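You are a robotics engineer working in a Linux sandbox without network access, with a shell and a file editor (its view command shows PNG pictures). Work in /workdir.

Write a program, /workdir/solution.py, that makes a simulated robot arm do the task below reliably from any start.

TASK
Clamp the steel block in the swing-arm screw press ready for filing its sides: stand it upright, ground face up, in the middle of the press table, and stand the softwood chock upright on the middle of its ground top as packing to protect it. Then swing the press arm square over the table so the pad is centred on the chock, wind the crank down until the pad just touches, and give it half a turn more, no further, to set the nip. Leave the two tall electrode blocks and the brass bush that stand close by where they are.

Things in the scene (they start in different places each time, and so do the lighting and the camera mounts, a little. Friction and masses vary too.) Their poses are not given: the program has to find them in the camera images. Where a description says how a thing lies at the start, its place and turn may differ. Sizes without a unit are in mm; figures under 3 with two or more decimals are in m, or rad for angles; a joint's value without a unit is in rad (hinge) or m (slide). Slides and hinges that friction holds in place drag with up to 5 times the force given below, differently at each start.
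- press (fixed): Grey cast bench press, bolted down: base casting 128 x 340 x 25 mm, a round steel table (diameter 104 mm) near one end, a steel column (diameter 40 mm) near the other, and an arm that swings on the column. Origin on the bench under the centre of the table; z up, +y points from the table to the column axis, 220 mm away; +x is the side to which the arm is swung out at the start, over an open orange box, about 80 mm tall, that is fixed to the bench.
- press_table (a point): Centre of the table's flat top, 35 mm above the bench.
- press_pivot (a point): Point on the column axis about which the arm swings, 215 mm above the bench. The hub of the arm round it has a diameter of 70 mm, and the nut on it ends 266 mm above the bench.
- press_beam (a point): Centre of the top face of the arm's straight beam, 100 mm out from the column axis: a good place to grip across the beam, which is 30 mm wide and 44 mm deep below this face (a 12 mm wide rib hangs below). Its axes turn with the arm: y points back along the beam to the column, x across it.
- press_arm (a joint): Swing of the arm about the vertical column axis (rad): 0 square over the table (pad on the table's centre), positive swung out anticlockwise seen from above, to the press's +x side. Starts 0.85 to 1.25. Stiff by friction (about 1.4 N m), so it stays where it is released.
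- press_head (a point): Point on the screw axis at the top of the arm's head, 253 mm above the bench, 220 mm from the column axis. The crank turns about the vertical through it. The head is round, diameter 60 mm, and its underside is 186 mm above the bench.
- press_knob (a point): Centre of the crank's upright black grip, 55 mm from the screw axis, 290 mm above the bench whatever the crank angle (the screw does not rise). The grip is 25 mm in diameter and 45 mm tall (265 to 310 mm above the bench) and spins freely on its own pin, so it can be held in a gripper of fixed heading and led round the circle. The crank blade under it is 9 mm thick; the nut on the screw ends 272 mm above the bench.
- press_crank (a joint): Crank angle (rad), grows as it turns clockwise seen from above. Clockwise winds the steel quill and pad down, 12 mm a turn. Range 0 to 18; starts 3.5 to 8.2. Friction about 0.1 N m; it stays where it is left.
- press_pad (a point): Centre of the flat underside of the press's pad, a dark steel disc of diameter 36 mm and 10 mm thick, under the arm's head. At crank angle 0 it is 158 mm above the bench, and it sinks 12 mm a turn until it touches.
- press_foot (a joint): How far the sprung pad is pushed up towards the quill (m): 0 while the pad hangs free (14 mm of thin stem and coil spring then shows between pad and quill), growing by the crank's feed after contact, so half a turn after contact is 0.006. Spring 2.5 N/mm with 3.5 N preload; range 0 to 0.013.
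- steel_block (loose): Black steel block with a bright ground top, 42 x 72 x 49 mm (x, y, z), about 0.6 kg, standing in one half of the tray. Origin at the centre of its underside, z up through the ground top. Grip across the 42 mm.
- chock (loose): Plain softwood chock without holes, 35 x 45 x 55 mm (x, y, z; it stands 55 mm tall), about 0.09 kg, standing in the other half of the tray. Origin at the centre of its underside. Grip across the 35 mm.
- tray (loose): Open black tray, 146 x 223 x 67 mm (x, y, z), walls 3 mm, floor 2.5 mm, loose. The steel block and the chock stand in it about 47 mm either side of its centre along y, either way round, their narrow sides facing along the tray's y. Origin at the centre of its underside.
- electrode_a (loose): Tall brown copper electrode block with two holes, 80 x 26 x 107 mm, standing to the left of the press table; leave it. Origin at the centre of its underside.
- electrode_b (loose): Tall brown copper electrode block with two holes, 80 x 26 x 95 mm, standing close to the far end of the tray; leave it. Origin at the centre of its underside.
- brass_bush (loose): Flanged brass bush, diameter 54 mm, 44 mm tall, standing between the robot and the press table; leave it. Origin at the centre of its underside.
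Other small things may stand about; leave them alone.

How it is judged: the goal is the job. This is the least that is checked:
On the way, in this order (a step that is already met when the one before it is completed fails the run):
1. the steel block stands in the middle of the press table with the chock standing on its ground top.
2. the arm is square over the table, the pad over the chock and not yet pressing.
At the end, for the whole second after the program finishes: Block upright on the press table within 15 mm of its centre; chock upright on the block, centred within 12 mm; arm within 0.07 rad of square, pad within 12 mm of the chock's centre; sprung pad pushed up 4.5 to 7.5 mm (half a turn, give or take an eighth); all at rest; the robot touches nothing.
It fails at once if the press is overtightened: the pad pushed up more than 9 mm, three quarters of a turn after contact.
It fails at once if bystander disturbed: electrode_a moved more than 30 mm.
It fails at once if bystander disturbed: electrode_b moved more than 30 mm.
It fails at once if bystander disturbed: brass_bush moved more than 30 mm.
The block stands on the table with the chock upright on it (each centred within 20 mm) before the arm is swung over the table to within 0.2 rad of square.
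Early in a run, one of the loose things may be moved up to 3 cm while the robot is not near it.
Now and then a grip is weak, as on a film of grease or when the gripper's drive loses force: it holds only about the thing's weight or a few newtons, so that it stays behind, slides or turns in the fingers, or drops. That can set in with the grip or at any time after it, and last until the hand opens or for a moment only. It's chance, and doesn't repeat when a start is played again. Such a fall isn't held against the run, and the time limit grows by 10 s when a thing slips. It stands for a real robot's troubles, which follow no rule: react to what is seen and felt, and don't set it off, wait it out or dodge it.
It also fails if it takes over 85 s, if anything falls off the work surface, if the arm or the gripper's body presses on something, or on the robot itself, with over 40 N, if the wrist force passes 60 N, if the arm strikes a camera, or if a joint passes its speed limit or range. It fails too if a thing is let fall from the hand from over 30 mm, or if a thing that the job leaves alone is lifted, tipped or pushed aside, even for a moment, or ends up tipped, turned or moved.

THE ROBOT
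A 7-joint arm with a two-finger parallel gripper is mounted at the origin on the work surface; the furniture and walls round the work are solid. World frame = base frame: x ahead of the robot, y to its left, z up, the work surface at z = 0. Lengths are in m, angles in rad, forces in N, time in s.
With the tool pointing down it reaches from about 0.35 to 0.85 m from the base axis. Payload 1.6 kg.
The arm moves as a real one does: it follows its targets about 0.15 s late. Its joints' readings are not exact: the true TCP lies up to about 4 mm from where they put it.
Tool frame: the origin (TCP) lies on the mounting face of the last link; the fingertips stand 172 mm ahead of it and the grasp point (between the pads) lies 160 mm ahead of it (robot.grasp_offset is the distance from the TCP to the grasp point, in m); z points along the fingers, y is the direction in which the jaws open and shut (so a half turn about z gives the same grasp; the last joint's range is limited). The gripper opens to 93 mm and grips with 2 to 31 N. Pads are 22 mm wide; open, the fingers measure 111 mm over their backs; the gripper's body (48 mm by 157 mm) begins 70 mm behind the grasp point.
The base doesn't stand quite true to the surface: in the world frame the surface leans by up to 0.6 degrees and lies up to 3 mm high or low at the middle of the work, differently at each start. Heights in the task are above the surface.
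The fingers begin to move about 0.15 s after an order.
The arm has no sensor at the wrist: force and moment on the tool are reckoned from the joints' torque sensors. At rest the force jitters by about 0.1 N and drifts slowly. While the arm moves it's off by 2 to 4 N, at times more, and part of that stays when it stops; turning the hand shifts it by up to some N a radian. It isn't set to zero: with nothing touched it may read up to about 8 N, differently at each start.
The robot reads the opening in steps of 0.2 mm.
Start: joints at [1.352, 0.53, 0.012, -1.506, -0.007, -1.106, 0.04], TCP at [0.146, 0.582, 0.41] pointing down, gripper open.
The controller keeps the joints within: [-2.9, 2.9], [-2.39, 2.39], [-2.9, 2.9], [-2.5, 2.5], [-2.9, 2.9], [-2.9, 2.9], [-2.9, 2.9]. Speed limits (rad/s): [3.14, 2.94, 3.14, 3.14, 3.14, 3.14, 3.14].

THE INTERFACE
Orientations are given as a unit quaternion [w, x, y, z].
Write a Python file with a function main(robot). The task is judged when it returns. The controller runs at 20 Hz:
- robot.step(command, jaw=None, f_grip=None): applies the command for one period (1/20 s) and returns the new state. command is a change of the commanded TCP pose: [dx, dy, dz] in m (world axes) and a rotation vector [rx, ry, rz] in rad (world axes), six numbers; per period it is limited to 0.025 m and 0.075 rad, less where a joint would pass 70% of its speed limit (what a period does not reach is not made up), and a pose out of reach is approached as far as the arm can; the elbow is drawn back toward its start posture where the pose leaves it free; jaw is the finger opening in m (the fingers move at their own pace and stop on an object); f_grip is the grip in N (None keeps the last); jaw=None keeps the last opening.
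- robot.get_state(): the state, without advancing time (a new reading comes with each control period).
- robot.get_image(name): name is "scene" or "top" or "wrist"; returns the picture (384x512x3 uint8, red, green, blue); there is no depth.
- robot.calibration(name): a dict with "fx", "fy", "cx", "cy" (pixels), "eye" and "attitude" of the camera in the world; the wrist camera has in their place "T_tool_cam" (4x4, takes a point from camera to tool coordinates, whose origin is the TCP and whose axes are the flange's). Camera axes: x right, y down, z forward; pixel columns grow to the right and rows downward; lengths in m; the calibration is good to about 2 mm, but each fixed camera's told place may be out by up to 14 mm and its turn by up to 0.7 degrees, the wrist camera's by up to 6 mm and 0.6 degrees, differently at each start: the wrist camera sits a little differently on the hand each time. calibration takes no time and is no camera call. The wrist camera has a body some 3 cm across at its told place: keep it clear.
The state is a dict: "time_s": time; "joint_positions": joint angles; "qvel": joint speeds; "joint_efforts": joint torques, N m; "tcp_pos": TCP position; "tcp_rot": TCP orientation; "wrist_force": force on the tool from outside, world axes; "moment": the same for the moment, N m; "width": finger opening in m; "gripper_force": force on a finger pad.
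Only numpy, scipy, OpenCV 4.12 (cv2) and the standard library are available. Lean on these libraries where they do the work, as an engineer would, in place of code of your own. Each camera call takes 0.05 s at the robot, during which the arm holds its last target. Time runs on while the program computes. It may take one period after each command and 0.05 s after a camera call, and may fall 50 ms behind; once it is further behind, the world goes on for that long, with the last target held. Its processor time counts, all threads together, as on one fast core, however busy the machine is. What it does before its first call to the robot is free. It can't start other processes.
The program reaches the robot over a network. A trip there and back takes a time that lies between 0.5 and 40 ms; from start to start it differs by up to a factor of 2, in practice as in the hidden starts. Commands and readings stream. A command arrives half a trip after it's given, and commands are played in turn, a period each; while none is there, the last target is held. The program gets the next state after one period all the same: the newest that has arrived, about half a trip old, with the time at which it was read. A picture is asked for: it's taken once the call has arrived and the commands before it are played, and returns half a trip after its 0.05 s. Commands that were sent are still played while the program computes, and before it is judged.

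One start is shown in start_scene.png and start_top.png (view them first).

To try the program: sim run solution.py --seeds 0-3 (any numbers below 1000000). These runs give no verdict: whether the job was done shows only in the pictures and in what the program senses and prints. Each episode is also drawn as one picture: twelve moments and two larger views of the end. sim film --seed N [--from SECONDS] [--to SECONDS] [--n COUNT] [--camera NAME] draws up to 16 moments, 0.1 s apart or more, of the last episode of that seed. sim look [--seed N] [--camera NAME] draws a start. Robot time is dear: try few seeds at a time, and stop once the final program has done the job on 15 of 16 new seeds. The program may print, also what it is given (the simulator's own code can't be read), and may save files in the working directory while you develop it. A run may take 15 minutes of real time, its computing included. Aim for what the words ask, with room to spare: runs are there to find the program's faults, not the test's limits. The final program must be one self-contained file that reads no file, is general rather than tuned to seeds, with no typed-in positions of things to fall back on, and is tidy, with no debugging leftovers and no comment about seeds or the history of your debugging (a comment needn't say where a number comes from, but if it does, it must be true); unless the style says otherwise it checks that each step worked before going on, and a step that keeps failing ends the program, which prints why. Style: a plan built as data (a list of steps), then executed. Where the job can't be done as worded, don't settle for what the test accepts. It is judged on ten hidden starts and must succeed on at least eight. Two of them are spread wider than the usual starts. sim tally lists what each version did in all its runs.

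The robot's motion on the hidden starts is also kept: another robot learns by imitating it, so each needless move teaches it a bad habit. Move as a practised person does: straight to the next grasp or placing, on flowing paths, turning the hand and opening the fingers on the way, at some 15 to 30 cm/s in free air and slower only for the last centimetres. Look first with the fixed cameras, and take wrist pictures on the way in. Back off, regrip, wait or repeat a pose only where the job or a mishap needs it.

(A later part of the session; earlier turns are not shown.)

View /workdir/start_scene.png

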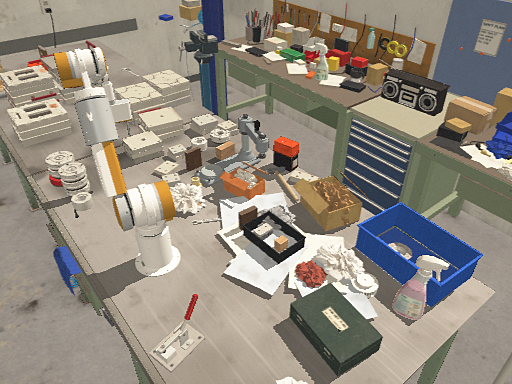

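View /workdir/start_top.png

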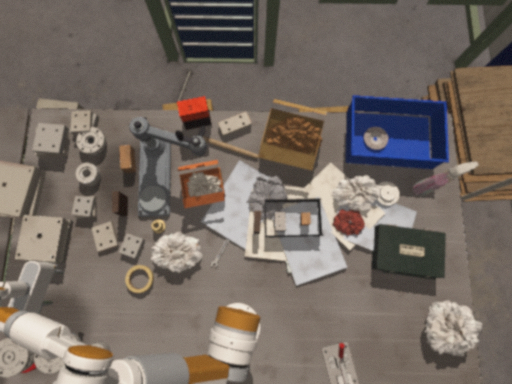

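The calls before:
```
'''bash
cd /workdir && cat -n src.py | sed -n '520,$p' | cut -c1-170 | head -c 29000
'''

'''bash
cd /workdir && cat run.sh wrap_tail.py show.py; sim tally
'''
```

```text
   520	                np.min(x[y < 15 * MM], initial=1) - self.length / 2)
   521	
   522	    def corners(self, pose, margin=0.0):
   523	        signs = np.array([(x, y, z) for x in (-1, 1) for y in (-1, 1) for z in (-1, 1)])
   524	        corners = signs * (np.array([self.length, self.width, self.height]) / 2 + margin) - self.height / 2 * UP
   525	        return corners @ self.turn(pose).T + pose[:3]
   526	
   527	    def locate(self, view, guesses, shifts, sigmas=(0.01, 0.01, 0.002, 0.1, 0.003), reaches=(4, 3, 2)):
   528	        """Fit the thing, starting from the best of the guessed poses under the best of the shifts."""
   529	        if self.holes and not self.seen:        # they lie to one side
   530	            guesses = guesses + [pose + (0, 0, 0, np.pi, 0) for pose in guesses]
   531	
   532	        def score(pose, shifts):
   533	            turn = self.turn(pose)
   534	            total = view.match(moved(self.edges(pose, view.eye), turn, pose[:3]), shifts)
   535	            if self.wooden:
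   536	                top = grid(0.4, 0.2) * (self.length, self.width, 0) @ turn.T + pose[:3]
   537	                total += 0.5 * sample(view.wood, view.shifted(top, shifts)).mean(1)
   538	            return total
   539	
   540	        best, pose, shift = search(score, guesses, shifts)
   541	        start = pose + np.r_[shift, 0, 0]
   542	        edges = self.edges(start, view.eye)
   543	        fit = refine(view, lambda v: moved(edges, self.turn(v), v[:3]), start, start, spread(*sigmas), reaches)
   544	        dbg('thing', self.name, best, fit.values, shift, fit.support, fit.in_view)
   545	        return fit
   546	
   547	    def look(self, view, reach, turn_reach):
   548	        """Look for the thing standing near where it is believed to be."""
   549	        guesses = [self.pose + (0, 0, 0, turn, 0) for turn in fan(turn_reach, 0.06)]
   550	        fit = self.locate(view, guesses, grid(reach, 1.5 * MM))
   551	        if fit.holds(0.5):
   552	            self.pose, self.seen = fit.values, True
   553	        return fit.holds(0.5)
   554	
   555	    def look_in_hand(self, view):
   556	        """See how the thing sits between the fingers: it can slide along the pads and pitch."""
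   557	        def within(along, below, pitch):
   558	            shifts = np.array([(x, 0, z) for x in fan(along, 1 * MM) for z in np.arange(-below, 7 * MM, 2 * MM)])
   559	            guesses = [self.in_hand + (0, 0, 0, 0, turn) for turn in fan(pitch, 0.1)]
   560	            return self.locate(view, guesses, shifts, (0.01, 0.001, 0.004, 0.005, 0.05))
   561	
   562	        fit = within(3 * MM, 6 * MM, 0)
   563	        if not fit.holds(0.75):
   564	            slid = within(20 * MM, 26 * MM, 0.3)
   565	            if slid.support > fit.support + 0.1:
   566	                fit = slid
   567	        if fit.holds(0.6):
   568	            self.in_hand, self.seen = fit.values, True
   569	
   570	    def look_around(self, view, point, reach, levels):
   571	        """Look for the thing in any posture and heading round a point, resting at one of the levels."""
   572	        self.seen, fits = False, {}
   573	        for posture, level in product(range(3), levels):
   574	            self.rest_as(posture)
   575	            top, shifts = at_height(point, level + self.height), grid(reach, 2.5 * MM)
   576	            if self.wooden:
   577	                shifts = shifts[sample(view.wood, view.project(top + shifts)) > 0.5]
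   578	            if len(shifts):
   579	                guesses = [np.r_[top, yaw, 0] for yaw in np.arange(0, np.pi, 0.1)]
   580	                fits[posture, level] = self.locate(view, guesses, shifts, reaches=(6, 4, 3, 2))
   581	        best = max(fits, key=lambda key: fits[key].support + fits[key].match, default=None)
   582	        self.seen = best is not None and fits[best].holds(0.55)
   583	        self.rest_as(best[0] if self.seen else 0)
   584	        if self.seen:
   585	            self.pose = fits[best].values
   586	        return self.seen
   587	
   588	
   589	def fit_tray(view, tray, reach):
   590	    """Fit the tray's rim: the side of each wall that faces away from the camera."""
   591	    eye = (view.eye - tray[:3]) @ rot_z(tray[3])
   592	    walls = []
   593	    for k in range(4):
   594	        turn = rot_z(k * TURN / 4)
   595	        out, along = TRAY[k % 2] / 2 / MM, TRAY[1 - k % 2] / 2 / MM - 6
   596	        out, polarity = (out, -1) if (eye @ turn)[0] < out * MM else (out - 3, +1)
   597	        walls.append(moved(line((out, -along, 66), (out, along, 66), 16, polarity), turn, 0))
   598	
   599	    def rim(pose):
   600	        return moved(np.vstack(walls), rot_z(pose[3]), pose[:3])
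   601	
   602	    score, turn, shift = search(lambda a, shifts: view.match(rim(tray + (0, 0, 0, a)), shifts),
   603	                            fan(0.15, 0.025), grid(reach, 2.5 * MM))
   604	    start = tray + np.r_[shift, turn]
   605	    fit = refine(view, rim, start, start, spread(0.01, 0.01, 0.004, 0.05))
   606	    dbg('tray', score, fit.values, fit.values - tray, fit.support, fit.in_view)
   607	    return fit
   608	
   609	
   610	# ---------------------------------------------------------------- paths
   611	
   612	def rounded(start, waypoints, end):
   613	    """A dense path past (point, rounding) waypoints, with each corner cut by a parabola."""
   614	    path, u = [start], np.linspace(0, 1, 24)[:, None]
   615	    for (corner, rounding), (after, next_rounding) in zip(waypoints, waypoints[1:] + [(end, 0)]):
   616	        back, ahead = path[-1] - corner, after - corner
   617	        entry = corner + back * rounding / max(np.linalg.norm(back), rounding)
   618	        leave = corner + ahead * rounding / max(np.linalg.norm(ahead), rounding + next_rounding)
   619	        path.extend((1 - u) ** 2 * entry + 2 * u * (1 - u) * corner + u ** 2 * leave)
   620	    return np.array(path + [end])
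   621	
   622	
   623	def ease(u):
   624	    u = np.clip(u, 0, 1)
   625	    return u * u * (3 - 2 * u)
   626	
   627	
   628	class Course:
   629	    """A path resampled by length, with the speed that its bends and its end allow."""
   630	
   631	    def __init__(self, path, speed=CRUISE, creep=0.0, creep_speed=CREEP):
   632	        lengths = np.r_[0, np.cumsum(np.linalg.norm(np.diff(path, axis=0), axis=1) + 1e-9)]
   633	        self.length = lengths[-1]
   634	        self.marks, step = np.linspace(0, self.length, int(self.length / 0.004) + 3, retstep=True)
   635	        self.points = np.stack([np.interp(self.marks, lengths, column) for column in path.T], 1)
   636	        bend = np.linalg.norm(np.gradient(np.gradient(self.points, step, axis=0), step, axis=0), axis=1)
   637	        limit = np.minimum(speed, np.sqrt(1.3 * ACCELERATION / (bend + 1e-6)))
   638	        limit = np.minimum(limit, creep_speed + 4 * np.maximum(self.length - creep - self.marks, 0))
   639	        braking = limit ** 2 + 2 * ACCELERATION * self.marks
   640	        self.limit = np.sqrt(np.minimum.accumulate(braking[::-1])[::-1] - 2 * ACCELERATION * self.marks)
   641	
   642	    def point(self, mark):
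   643	        return np.array([np.interp(mark, self.marks, column) for column in self.points.T])
   644	
   645	    def speed(self, mark):
   646	        return np.interp(mark, self.marks, self.limit)
   647	
   648	    def nearest(self, point):
   649	        return self.marks[np.linalg.norm(self.points - point, axis=1).argmin()]
   650	
   651	
   652	# ---------------------------------------------------------------- the robot
   653	
   654	def finger_edges():
   655	    """The outline of the fully open fingers in the tool frame."""
   656	    edges = []
   657	    for side, pad in ((-1, 45.85), (1, 46.55)):
   658	        for a, b in (((8.3, pad, 166.6), (-8.3, pad, 166.6)), ((-10.3, pad, 163.6), (-10.3, pad, 130.6)),
   659	                     ((9, 55.1, 115), (9, 52.35, 165))):
   660	            edges.append(line(np.multiply(a, (1, side, 1)), np.multiply(b, (1, side, 1)), 14, -side))
   661	    return np.vstack(edges)
   662	
   663	
   664	class Hand:
   665	    """The robot as a hand. A pose is the grasp point and the heading of the camera's side.
   666	
   667	    The hand points down, unless it is tilted to point ahead with the camera on top.
   668	    """
   669	
   670	    def __init__(self, robot):
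   671	        self.robot = robot
   672	        self.state = robot.get_state()
   673	        self.lens = robot.calibration("wrist")
   674	        self.mount = np.zeros(6)        # correction to the told place and turn of the camera
   675	        self.finger_pictures = []
   676	        self.tcp, self.attitude = self.measured()       # as commanded so far
   677	        self.target, self.tilt = self.pose, 0.0
   678	        self.lifts = deque([self.force[2]], maxlen=14)
   679	        self.velocity = np.zeros(4)
   680	        self.jaw, self.grip = FULL_OPENING, None
   681	        self.opening = FULL_OPENING     # before the fingers were last shut
   682	
   683	    def measured(self):
   684	        return np.array(self.state["tcp_pos"]), Rotation.from_quat(self.state["tcp_rot"], scalar_first=True)
   685	
   686	    def frame(self, yaw):
   687	        return rot_z(yaw) @ rot_vec((0, -self.tilt, 0))
   688	
   689	    @property
   690	    def pose(self):
   691	        tcp, attitude = self.measured()
   692	        axes = attitude.as_matrix()
   693	        return np.r_[tcp + self.robot.grasp_offset * axes[:, 2], wrap(bearing(axes[:, 1]) + TURN / 4)]
   694	
   695	    @property
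   696	    def force(self):
   697	        return np.array(self.state["wrist_force"])
   698	
   699	    @property
   700	    def width(self):
   701	        return self.state["width"]
   702	
   703	    def step(self, target):
   704	        self.velocity, self.target = (target - self.target) / PERIOD, np.array(target)
   705	        frame = self.frame(target[3])
   706	        shift = target[:3] + self.robot.grasp_offset * frame[:, 2] - self.tcp
   707	        turn = (Rotation.from_matrix(frame @ FLIP) * self.attitude.inv()).as_rotvec()
   708	        command = np.r_[shift, turn] / max(1, np.linalg.norm(shift) / 0.024, np.linalg.norm(turn) / 0.07)
   709	        self.tcp, self.attitude = self.tcp + command[:3], Rotation.from_rotvec(command[3:]) * self.attitude
   710	        self.state = self.robot.step(command, jaw=self.jaw, f_grip=self.grip)
   711	        self.lifts.append(self.force[2])
   712	
   713	    def touches(self):
   714	        """True if something has just begun to push the hand up."""
   715	        return self.lifts[-1] - np.median(self.lifts) > 6
   716	
   717	    def tilt_to(self, angle):
   718	        first = self.tilt
   719	        for u in np.linspace(0, 1, 45):
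   720	            self.tilt = first + (angle - first) * ease(u)
   721	            self.hold()
   722	        self.hold(5)
   723	        # The controller does not make up what the joints could not follow.
   724	        self.tcp, self.attitude = self.measured()
   725	        self.hold(6)
   726	
   727	    def hold(self, periods=1):
   728	        for _ in range(periods):
   729	            self.step(self.target)
   730	
   731	    def brake(self):
   732	        while np.linalg.norm(self.velocity[:3]) > 0.03:
   733	            self.step(self.target + 0.6 * self.velocity * PERIOD)
   734	        self.hold()
   735	
   736	    def yield_to_contact(self):
   737	        """Take the target back to where the hand is, so that it stops pressing."""
   738	        self.step(np.r_[self.pose[:3], self.target[3]])
   739	        self.velocity = np.zeros(4)
   740	
   741	    def travel(self, course, yaw, aim=None, cues=(), until=None, turning=(0, 0)):
   742	        """Follow a course, turning to `yaw` except over the first and last `turning` lengths.
   743	
   744	        aim() gives the present belief of the end pose, to which the course is bent on the way.
   745	        Each cue (mark, action) is run once past its mark, which counts from the end if negative.
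   746	        An action that is a generator is spread over several periods, so that the hand moves on.
   747	        Returns True at the end of the course, or False as soon as until(length to go) is true.
   748	        """
   749	        first_yaw, planned, free = self.target[3], np.r_[course.points[-1], yaw], self.force
   750	        cues = sorted(((mark % course.length, action) for mark, action in cues), key=lambda cue: cue[0])
   751	        turn_length = max(course.length - sum(turning), 0.01)
   752	        turn_speed = TURN_RATE * turn_length / (1.5 * abs(yaw - first_yaw) + 1e-6)
   753	        eased, bent, most = np.zeros(4), np.zeros(4), np.array([0.008, 0.008, 0.008, 0.045])
   754	        mark, pace, work = 0.0, 0.0, iter(())
   755	        while True:
   756	            wanted = aim() - planned if aim else np.zeros(4)
   757	            eased += np.clip(0.45 * (wanted - eased), -most, most)
   758	            bent += 0.45 * (eased - bent)
   759	            off = np.linalg.norm((wanted - bent) * (1, 1, 1, 0.04))
   760	            limit = course.speed(mark + 0.5 * pace * PERIOD)
   761	            if off > 4 * MM:        # line up before going down beside things
   762	                limit = min(limit, max(course.length - mark - min(0.04 + 3 * off, 0.11), 0) / 0.3)
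   763	            if turning[0] <= mark < turning[0] + turn_length:
   764	                limit = min(limit, turn_speed)
   765	            pace = np.clip(limit, pace - 2 * ACCELERATION * PERIOD, pace + ACCELERATION * PERIOD)
   766	            mark = min(mark + pace * PERIOD, course.length)
   767	            turned = first_yaw + (yaw - first_yaw) * ease((mark - turning[0]) / turn_length)
   768	            self.step(np.r_[course.point(mark), turned] + bent)
   769	            if np.linalg.norm(self.force - free) > 30:
   770	                self.yield_to_contact()
   771	                self.hold(4)
   772	                raise StepFailed("the hand ran into something")
   773	            if until and until(course.length - mark):
   774	                return False
   775	            if next(work, True) is None:
   776	                continue
   777	            if cues and mark >= cues[0][0]:
   778	                work = cues.pop(0)[1]() or work
   779	                next(work, None)
   780	            elif mark >= course.length and off < 0.5 * MM:
   781	                return True
   782	
   783	    def go_to_height(self, z, speed=CRUISE, until=None):
   784	        course = Course(np.array([self.target[:3], at_height(self.target, z)]), speed)
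   785	        return self.travel(course, self.target[3], until=until)
   786	
   787	    def close(self, width, grip):
   788	        """Shut the fingers; true if they stop on something of the given width and press on it."""
   789	        self.opening, self.jaw, self.grip = self.jaw, 0.0, grip
   790	        self.hold(5)
   791	        for _ in range(30):
   792	            before = self.width
   793	            self.hold()
   794	            if abs(self.width - before) < 0.3 * MM:
   795	                break
   796	        dbg('close', self.width, self.state['gripper_force'])
   797	        return self.grips(width) and self.state["gripper_force"] > 0.5 * grip
   798	
   799	    def grips(self, width):
   800	        return abs(self.width - width) < 4 * MM
   801	
   802	    def open(self):
   803	        """Open the fingers as they were, and wait until they are clear of what they held."""
   804	        clear = min(self.width + 6 * MM, self.opening - 2 * MM)
   805	        self.jaw = self.opening
   806	        for _ in range(20):
   807	            self.hold()
   808	            if self.width > clear:
   809	                break
   810	
   811	    def camera(self, mount):
   812	        told = np.array(self.lens["T_tool_cam"])
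   813	        return told[:3, 3] + mount[:3], told[:3, :3] @ rot_vec(mount[3:])
   814	
   815	    def calibrate(self, image):
   816	        """Find how the camera sits on the hand from the open fingers, in the mean of the pictures so far."""
   817	        self.finger_pictures.append(np.float32(image))
   818	        eye, axes = self.camera(np.zeros(6))
   819	        view = View(sum(self.finger_pictures) / len(self.finger_pictures), self.lens, eye, axes)
   820	        fingers = finger_edges()
   821	
   822	        def model(mount):
   823	            true_eye, true_axes = self.camera(mount)
   824	            turn = axes @ true_axes.T
   825	            return moved(fingers, turn, eye - turn @ true_eye)
   826	
   827	        shifts = np.vstack([grid(8 * MM, 1 * MM) + z * UP for z in fan(7.5 * MM, 1.5 * MM)])
   828	        start = np.r_[-shifts[view.match(fingers, shifts).argmax()], 0, 0, 0]
   829	        fit = refine(view, model, start, np.zeros(6), spread(*[0.003] * 3, *[0.004] * 3))
   830	        dbg('mount', fit.values * 1e3, fit.support)
   831	        if fit.holds(0.5):
   832	            self.mount = fit.values
   833	
   834	    def look(self):
   835	        """Take a wrist picture; returns it in the world frame and in the upright hand frame."""
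   836	        before = self.state
   837	        image = self.robot.get_image("wrist")
   838	        self.state = after = self.robot.get_state()
   839	        if len(self.finger_pictures) < 3 and self.width > FULL_OPENING - MM:
   840	            self.calibrate(image)
   841	        span = max(after["time_s"] - before["time_s"], 0.04)
   842	        share, velocity = 1 - PICTURE_AGE / span, np.subtract(after["tcp_pos"], before["tcp_pos"]) / span
   843	        first, last = (Rotation.from_quat(state["tcp_rot"], scalar_first=True) for state in (before, after))
   844	        tool = rot_vec(share * (last * first.inv()).as_rotvec()) @ first.as_matrix()
   845	        tcp = before["tcp_pos"] + share * span * velocity
   846	        eye, axes = self.camera(self.mount)
   847	        view = View(image, self.lens, tcp + tool @ eye, tool @ axes, velocity)
   848	        local = view.in_frame(tool @ FLIP, tcp + self.robot.grasp_offset * tool[:, 2])
   849	        dbg('look', view, local, before, after, self.mount)
   850	        inner = 3 if self.jaw == 0 else -1      # leaves the sides of a held thing in view
   851	        for side in (-1, 1):
   852	            local.hide(np.array([(x, side * (self.width / 2 + y * MM), z * MM) for x in (-0.012, 0.012)
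   853	                                 for y, z in ((inner, -9), (8, -9), (inner, 58), (11, 58))]))
   854	        local.hide(np.array([(x, y, 0.056) for x in (-0.03, 0.012) for y in (-0.09, 0.09)]))
   855	        return view, local
   856	
   857	
   858	# ---------------------------------------------------------------- the job
   859	
   860	class Job:
   861	    GRASP_HEIGHT = 33 * MM      # of the grasp point above a thing's underside
   862	    CARRY_HEIGHT = 160 * MM     # of the grasp point: the load clears the electrodes
   863	    TILT_HEIGHT = 175 * MM      # of the grasp point: the tilted hand clears block and chock
   864	    HEAD_BERTH = 190 * MM       # hand to screw axis: the camera clears the knob
   865	    OVER_KNOB = 370 * MM        # height from which the camera takes in the whole crank
   866	    BEAM_RADIUS = 118 * MM      # as far out as the gripper's body clears the knob
   867	    PLAY = 26 * MM              # by which the fingers open wider than what they take
   868	
   869	    def __init__(self, robot):
   870	        self.robot = robot
   871	        self.hand = Hand(robot)
   872	        self.block = Thing("block", (72 * MM, 42 * MM, 49 * MM), grip=31, holes=((-18.2, 4), (18.2, 4)))
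   873	        self.chock = Thing("chock", (45 * MM, 35 * MM, 55 * MM), grip=15, wooden=True)
   874	        self.touch_angle = (PAD_AT_ZERO - TABLE_TOP - self.block.height - self.chock.height) / FEED
   875	        self.press = self.tray = self.chock_side = None
   876	        self.table_seen = self.nip_set = False
   877	
   878	    # -------- where things are
   879	
   880	    def survey(self):
   881	        """Find the press, the tray and the chock's half of it in the overhead picture."""
   882	        lens = self.robot.calibration("top")
   883	        view = View(self.robot.get_image("top"), lens, np.array(lens["eye"]),
   884	                    Rotation.from_quat(lens["attitude"], scalar_first=True).as_matrix())
   885	        self.hand.look()
   886	        self.press, self.tray = Press(view), spot_tray(view)
   887	        self.chock_side = 1
   888	        self.sort_out_tray(view)
   889	        dbg('survey', self.press.values, self.tray, self.chock_side)
   890	
   891	    def surveyed(self):
   892	        return self.chock_side is not None
   893	
   894	    def slot(self, thing, side):
   895	        """The pose of a thing in the middle of one half of the tray."""
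   896	        middle = self.tray[:3] + side * TRAY_SLOT * heading(self.tray[3] + TURN / 4)
   897	        yaw = self.tray[3] + (thing.width > thing.length) * TURN / 4
   898	        return np.r_[middle + (TRAY_FLOOR + thing.height) * UP, yaw, 0]
   899	
   900	    def sort_out_tray(self, view):
   901	        """The chock is in the half that shows more wood, and the block in the other."""
   902	        wood = {side: sample(view.wood, view.project(self.slot(self.chock, side)[:3] + grid(0.04, 0.003))).mean()
   903	                for side in (1, -1)}
   904	        dbg('wood', wood)
   905	        if wood[-self.chock_side] > wood[self.chock_side] + 0.01:
   906	            self.chock_side *= -1
   907	        self.chock.pose = self.slot(self.chock, self.chock_side)
   908	        self.block.pose = self.slot(self.block, -self.chock_side)
   909	
   910	    def look_into_tray(self, thing):
   911	        """Find the tray and what is still in it afresh, since any of them may have been moved."""
   912	        view = self.hand.look()[0]
   913	        yield
   914	        fit = fit_tray(view, self.tray, 0.045)
   915	        if fit.holds(0.4):
   916	            self.tray = fit.values
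   917	        if not self.chock.seen and self.block.where == "tray":
   918	            self.sort_out_tray(view)
   919	        elif not thing.seen:
   920	            thing.pose = self.slot(thing, self.chock_side * (1 if thing is self.chock else -1))
   921	        for each in (self.block, self.chock):
   922	            if each.where == "tray":
   923	                yield
   924	                each.look(view, 0.039, 0.24)
   925	        self.choose_grasp(thing)
   926	
   927	    def ground(self, point, thing):
   928	        """The height of what the thing would rest on at a point."""
   929	        if thing is self.chock and flat(point - self.block.pose[:3]) < 30 * MM:
   930	            return self.block.pose[2]
   931	        if flat(point - self.tray[:3]) > flat(point - self.press.table):
   932	            return self.press.ground(point)
   933	        in_tray = np.all(abs((point - self.tray[:3]) @ rot_z(self.tray[3]))[:2] < TRAY[:2] / 2)
   934	        return self.tray[2] + TRAY_FLOOR * in_tray
   935	
   936	    def find_again(self, thing):
   937	        """Look from above for a thing that was missed or dropped, round where it should have landed."""
   938	        hand, landing = self.hand, thing.pose[:3]
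   939	        if hand.tilt:
   940	            self.tilt_hand(0.0, [(at_height(hand.target, self.TILT_HEIGHT), 0.02)])
   941	        hand.jaw = FULL_OPENING
   942	        for height, reach in ((0.21, 0.09), (0.31, 0.17)):
   943	            here, above = hand.target[:3], at_height(landing, height)
   944	            hand.travel(Course(rounded(here, [(at_height(here, max(here[2], 0.19)), 0.06)], above)), hand.target[3])
   945	            hand.hold(2)
   946	            levels = {round(self.ground(landing + shift, thing) / 0.003) * 0.003 for shift in grid(reach, 0.02)}
   947	            if thing.look_around(hand.look()[0], landing, reach, levels):
   948	                break
   949	        else:       # it may lie under a rag: feel for it
   950	            thing.pose[2] = self.ground(landing, thing) + thing.height
   951	        if thing is self.block and not thing.upright:
   952	            raise GiveUp("the block has fallen on its side")
   953	        if flat(thing.pose[:3] - self.press.head) < 0.15:
   954	            raise GiveUp(f"the {thing.name} has fallen under the press arm, where the hand cannot go")
   955	        thing.where = "seat" if thing.seen and self.on_seat(thing) else "found"
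   956	
   957	    def seat(self, thing):
   958	        return self.press.table if thing is self.block else self.block.pose[:3]
   959	
   960	    def on_seat(self, thing):
   961	        off = thing.pose[:3] - thing.height * UP - self.seat(thing)
   962	        return thing.upright and flat(off) < 8 * MM and abs(off[2]) < 16 * MM
   963	
   964	    def round_the_head(self, start, end, z):
   965	        """The waypoint, if one is needed, that leads past the swung-out head on the robot's side."""
   966	        gate = at_height(self.press.head - self.HEAD_BERTH * heading(self.press.square), z)
   967	        (x0, y0, _), (x1, y1, _) = (np.array([start, end]) - gate) @ rot_z(self.press.square)
   968	        return [(gate, 0.15)] if y0 * y1 < 0 and (x0 * y1 - x1 * y0) / (y1 - y0) > 0 else []
   969	
   970	    # -------- block and chock
   971	
   972	    def choose_grasp(self, thing):
   973	        """Open the fingers as far as the room beside the thing allows, turning to its other sides if need be."""
   974	        x, y, _ = (TRAY / 2 - 3 * MM) / MM
   975	        walls = [line((x, -y, 0), (x, y, 0), 50), line((-x, y, 0), (x, y, 0), 35)]
   976	        obstacles = [moved(np.vstack(walls), rot_z(self.tray[3] + turn), self.tray[:3]) for turn in (0, np.pi)]
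   977	        other = self.chock if thing is self.block else self.block
   978	        if other.where == "tray":
   979	            obstacles.append(moved(other.edges(other.pose, other.pose[:3] + UP), other.turn(other.pose), other.pose[:3]))
   980	        room, other_room = thing.room(np.vstack(obstacles)[:, :3])
   981	        dbg('room', room, other_room)
   982	        if room < 17 * MM and other_room > room and thing.seen:
   983	            thing.swap_sides()
   984	            room = other_room
   985	        play = np.clip(2 * (room - 13 * MM), 8 * MM, self.PLAY if thing.seen else 40 * MM)
   986	        self.hand.jaw = min(thing.width + play, FULL_OPENING)
   987	
   988	    def bite(self, thing):
   989	        """How far below its top a thing is gripped."""
   990	        return max(thing.height - self.GRASP_HEIGHT, 12 * MM)
   991	
   992	    def pick(self, thing):
   993	        hand, press = self.hand, self.press
   994	
   995	        def grasp():
   996	            nonlocal yaw
   997	            yaw += wrap(thing.pose[3] - yaw, np.pi)
   998	            if abs(yaw - bearing(thing.pose)) > WRIST_RANGE:
   999	                yaw -= np.pi * np.sign(yaw - bearing(thing.pose))
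  1000	            return np.r_[thing.pose[:3] - self.bite(thing) * UP, yaw]
  1001	
  1002	        def look_at_table():
  1003	            view, before = hand.look()[0], press.table
  1004	            yield
  1005	            self.table_seen = press.look_at_table(view, 0.04)
  1006	            drift = at_height(press.table - before, 0)      # the overhead camera's error
  1007	            self.tray[:3] += drift
  1008	            thing.pose[:3] += drift
  1009	
  1010	        def look_closely():
  1011	            sighted = thing.look(hand.look()[0], *((0.009, 0.06) if thing.seen else (0.018, 0.18)))
  1012	            if thing.where == "found" and thing.seen and not sighted:
  1013	                raise StepFailed(f"from close by, that is not the {thing.name}")
  1014	
  1015	        yaw = hand.target[3] if thing.where == "found" else (press.square + bearing(thing.pose)) / 2
  1016	        here, end = hand.target[:3], grasp()
  1017	        over = end[:3] + 0.21 * UP
  1018	        cues = [(-0.085, look_closely)]
  1019	        if thing.where == "found":
  1020	            self.choose_grasp(thing)
  1021	            end = grasp()
  1022	            waypoints = [(at_height(end, here[2] - 0.02), 0.06)]
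  1023	        elif self.table_seen:
  1024	            waypoints = [(at_height(here, max(here[2], 0.19)), 0.07), *self.round_the_head(here, over, 0.22), (over, 0.13)]
  1025	        else:
  1026	            lookout = at_height(press.table - 0.08 * heading(press.square), 0.33)
  1027	            waypoints = [(lookout, 0.2), *self.round_the_head(lookout, over, 0.32), (over, 0.13)]
  1028	            cues.append((np.linalg.norm(lookout - here) - 0.015, look_at_table))
  1029	        if thing.where == "tray":
  1030	            cues.append((-0.21, lambda: self.look_into_tray(thing)))
  1031	        path = rounded(here, waypoints, end[:3])
  1032	        try:
  1033	            if thing.where == "tray":
  1034	                h
```

```text
#!/bin/bash
cd /workdir; cat ${SRC:-src.py} wrap_tail.py $EXTRA > dev.py; sim run dev.py --seeds $1 | tee last.txt
python3 - <<'P'
import re,os
for s,body in re.findall(r'seed (\d+): (.*?)(?=\nseed \d+: |\Z)',open('last.txt').read(),re.S):
    m=re.search(r'FILE (\S+)',body)
    if m:
        k=0
        while os.path.exists(f'd/s{s}_{k}.pkl'): k+=1
        os.rename(m.group(1),f'd/s{s}_{k}.pkl')
P

# ======== recording wrapper (development only)
import pickle as _pk, time as _t, traceback as _tb
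np.set_printoptions(precision=4, suppress=True, linewidth=220)
_FN='d/r_%d.pkl'%(_t.time_ns()//1000%10**11); _F=open(_FN,'wb',buffering=0); print('FILE',_FN,flush=True)
class _L(list):
    def __init__(s,n): s.n=n
    def append(s,x): list.append(s,0); _F.write(_pk.dumps((s.n,x)))
_LOG=_L('log'); _REC={'steps':_L('steps'),'pics':_L('pics')}; _RB=[None]
def dbg(*a):
    t=_RB[0].r.get_state()['time_s'] if _RB[0] else 0
    if a[0]=='fit': _LOG.append((t,'fit',len(_REC['pics'])-1,a[1].project(a[2][:,:3]),a[3],a[4]))
    elif a[0]=='look': _LOG.append((t,'look',len(_REC['pics'])-1,a[1].eye,a[1].axes,a[2].eye,a[2].axes,a[3],a[4],a[5].copy()))
    else: _LOG.append((t,)+tuple(x.copy() if isinstance(x,np.ndarray) else x for x in a))
class _R:
    def __init__(s,r): s.r=r; s.grasp_offset=r.grasp_offset
    def get_state(s): return s.r.get_state()
    def calibration(s,n): c=s.r.calibration(n); _L('cal').append((n,c)); return c
    def get_image(s,n):
        im=s.r.get_image(n); _REC['pics'].append((n,im,s.r.get_state())); return im
    def step(s,c,jaw=None,f_grip=None):
        st=s.r.step(c,jaw=jaw,f_grip=f_grip); _REC['steps'].append((np.array(c),jaw,f_grip,st)); return st
_main=main
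def main(robot):
    _RB[0]=r=_R(robot); _L('s0').append(robot.get_state())
    job=None
    try: job=_main(r)
    except Exception: print(_tb.format_exc())
    _REC['end']=robot.get_state()['time_s']
    for n in ('top','scene'): r.calibration(n); r.get_image(n)
    if 'EXTRA' in globals() and job: 
        try: EXTRA(job)
        except Exception: print(_tb.format_exc())
import pickle,glob,sys,cv2,numpy as np
np.set_printoptions(precision=4,suppress=True,linewidth=220)
def rec(s):
    f=f'd/s{s}.pkl' if '_' in str(s) else sorted(glob.glob(f'd/s{s}_*.pkl'),key=lambda f:int(f.split('_')[-1][:-4]))[-1]
    F=open(f,'rb'); x=pickle.load(F)
    if isinstance(x,dict): return x
    R={k:[] for k in('log','steps','pics','cal','s0')}
    while True:
        R[x[0]].append(x[1])
        try: x=pickle.load(F)
        except Exception: break
    R['cal']=dict(R['cal']); R['s0']=R['s0'][0]; return R
def sheet(I,cols=4,name='a.png'):
    I=list(I)
    while len(I)%cols: I.append(I[0]*0)
    cv2.imwrite(name,np.vstack([np.hstack(I[i:i+cols]) for i in range(0,len(I),cols)])[...,::-1])
def draw(im,uv,ag,vis):
    for p,a,v in zip(uv,ag,vis):
        if np.abs(p).max()<2000: cv2.circle(im,tuple((p*16).astype(int)),18,(0,255,0) if a else (255,0,0) if v else (0,80,255),-1,cv2.LINE_AA,4)
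def pics(R):
    I=[p[1].copy() for p in R['pics']]
    for l in R['log']:
        if l[1]=='fit': draw(I[l[2]],*l[3:])
    for k,im in enumerate(I): cv2.putText(im,'%d t=%.1f'%(k,R['pics'][k][2]['time_s']),(5,18),0,.6,(255,255,0),2)
    return I
if __name__=='__main__':
    R=rec(sys.argv[1]); skip=sys.argv[2].split(',') if len(sys.argv)>2 else []
    for l in R['log']:
        if l[1]=='look':
            if 'look' not in skip: print('%.2f look #%d'%(l[0],l[2]))
        elif l[1]!='fit' and l[1] not in skip: print('%.2f'%l[0],*[round(float(x),4) if isinstance(x,(float,np.floating)) else x for x in l[1:]])
    t=np.array([s[3]['time_s'] for s in R['steps']]); d=np.diff(t)
    print('gaps',[(round(float(a),1),round(float(b),2)) for a,b in zip(t[:-1],d) if b>.125])
    sheet(pics(R))
versions 1-3: 23 runs
version 4, dev.py: 1 runs, on seeds 0; peak wrist force 40 N, highest fall 0 mm, largest shift of a thing to be left alone 0 mm
version 5, dev.py: 4 runs, on seeds 1-4; peak wrist force 24 N, highest fall 0 mm, largest shift of a thing to be left alone 0 mm
version 6, dev.py: 6 runs, on seeds 5-10; peak wrist force 21 N, highest fall 0 mm, largest shift of a thing to be left alone 0 mm
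version 7, dev.py: 1 runs, on seeds 11; peak wrist force 17 N, highest fall 0 mm, largest shift of a thing to be left alone 0 mm
version 8, dev.py: 1 runs, on seeds 11; peak wrist force 18 N, highest fall 0 mm, largest shift of a thing to be left alone 0 mm
version 9, dev.py: 1 runs, on seeds 12; peak wrist force 66 N, highest fall 91 mm, largest shift of a thing to be left alone 2 mm
version 10, dev.py: 1 runs, on seeds 13; peak wrist force 62 N, highest fall 75 mm, largest shift of a thing to be left alone 0 mm
version 11, dev.py: 1 runs, on seeds 12; peak wrist force 15 N, highest fall 91 mm, largest shift of a thing to be left alone 1 mm
version 12, dev.py: 1 runs, on seeds 12; peak wrist force 15 N, highest fall 102 mm, largest shift of a thing to be left alone 0 mm
version 13, dev.py: 1 runs, on seeds 3; peak wrist force 45 N, highest fall 90 mm, largest shift of a thing to be left alone 0 mm
version 14, dev.py: 1 runs, on seeds 13; peak wrist force 18 N, highest fall 63 mm, largest shift of a thing to be left alone 0 mm
version 15, dev.py: 1 runs, on seeds 14; peak wrist force 52 N, highest fall 0 mm, largest shift of a thing to be left alone 0 mm
The program as it stands hasn't run.
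```

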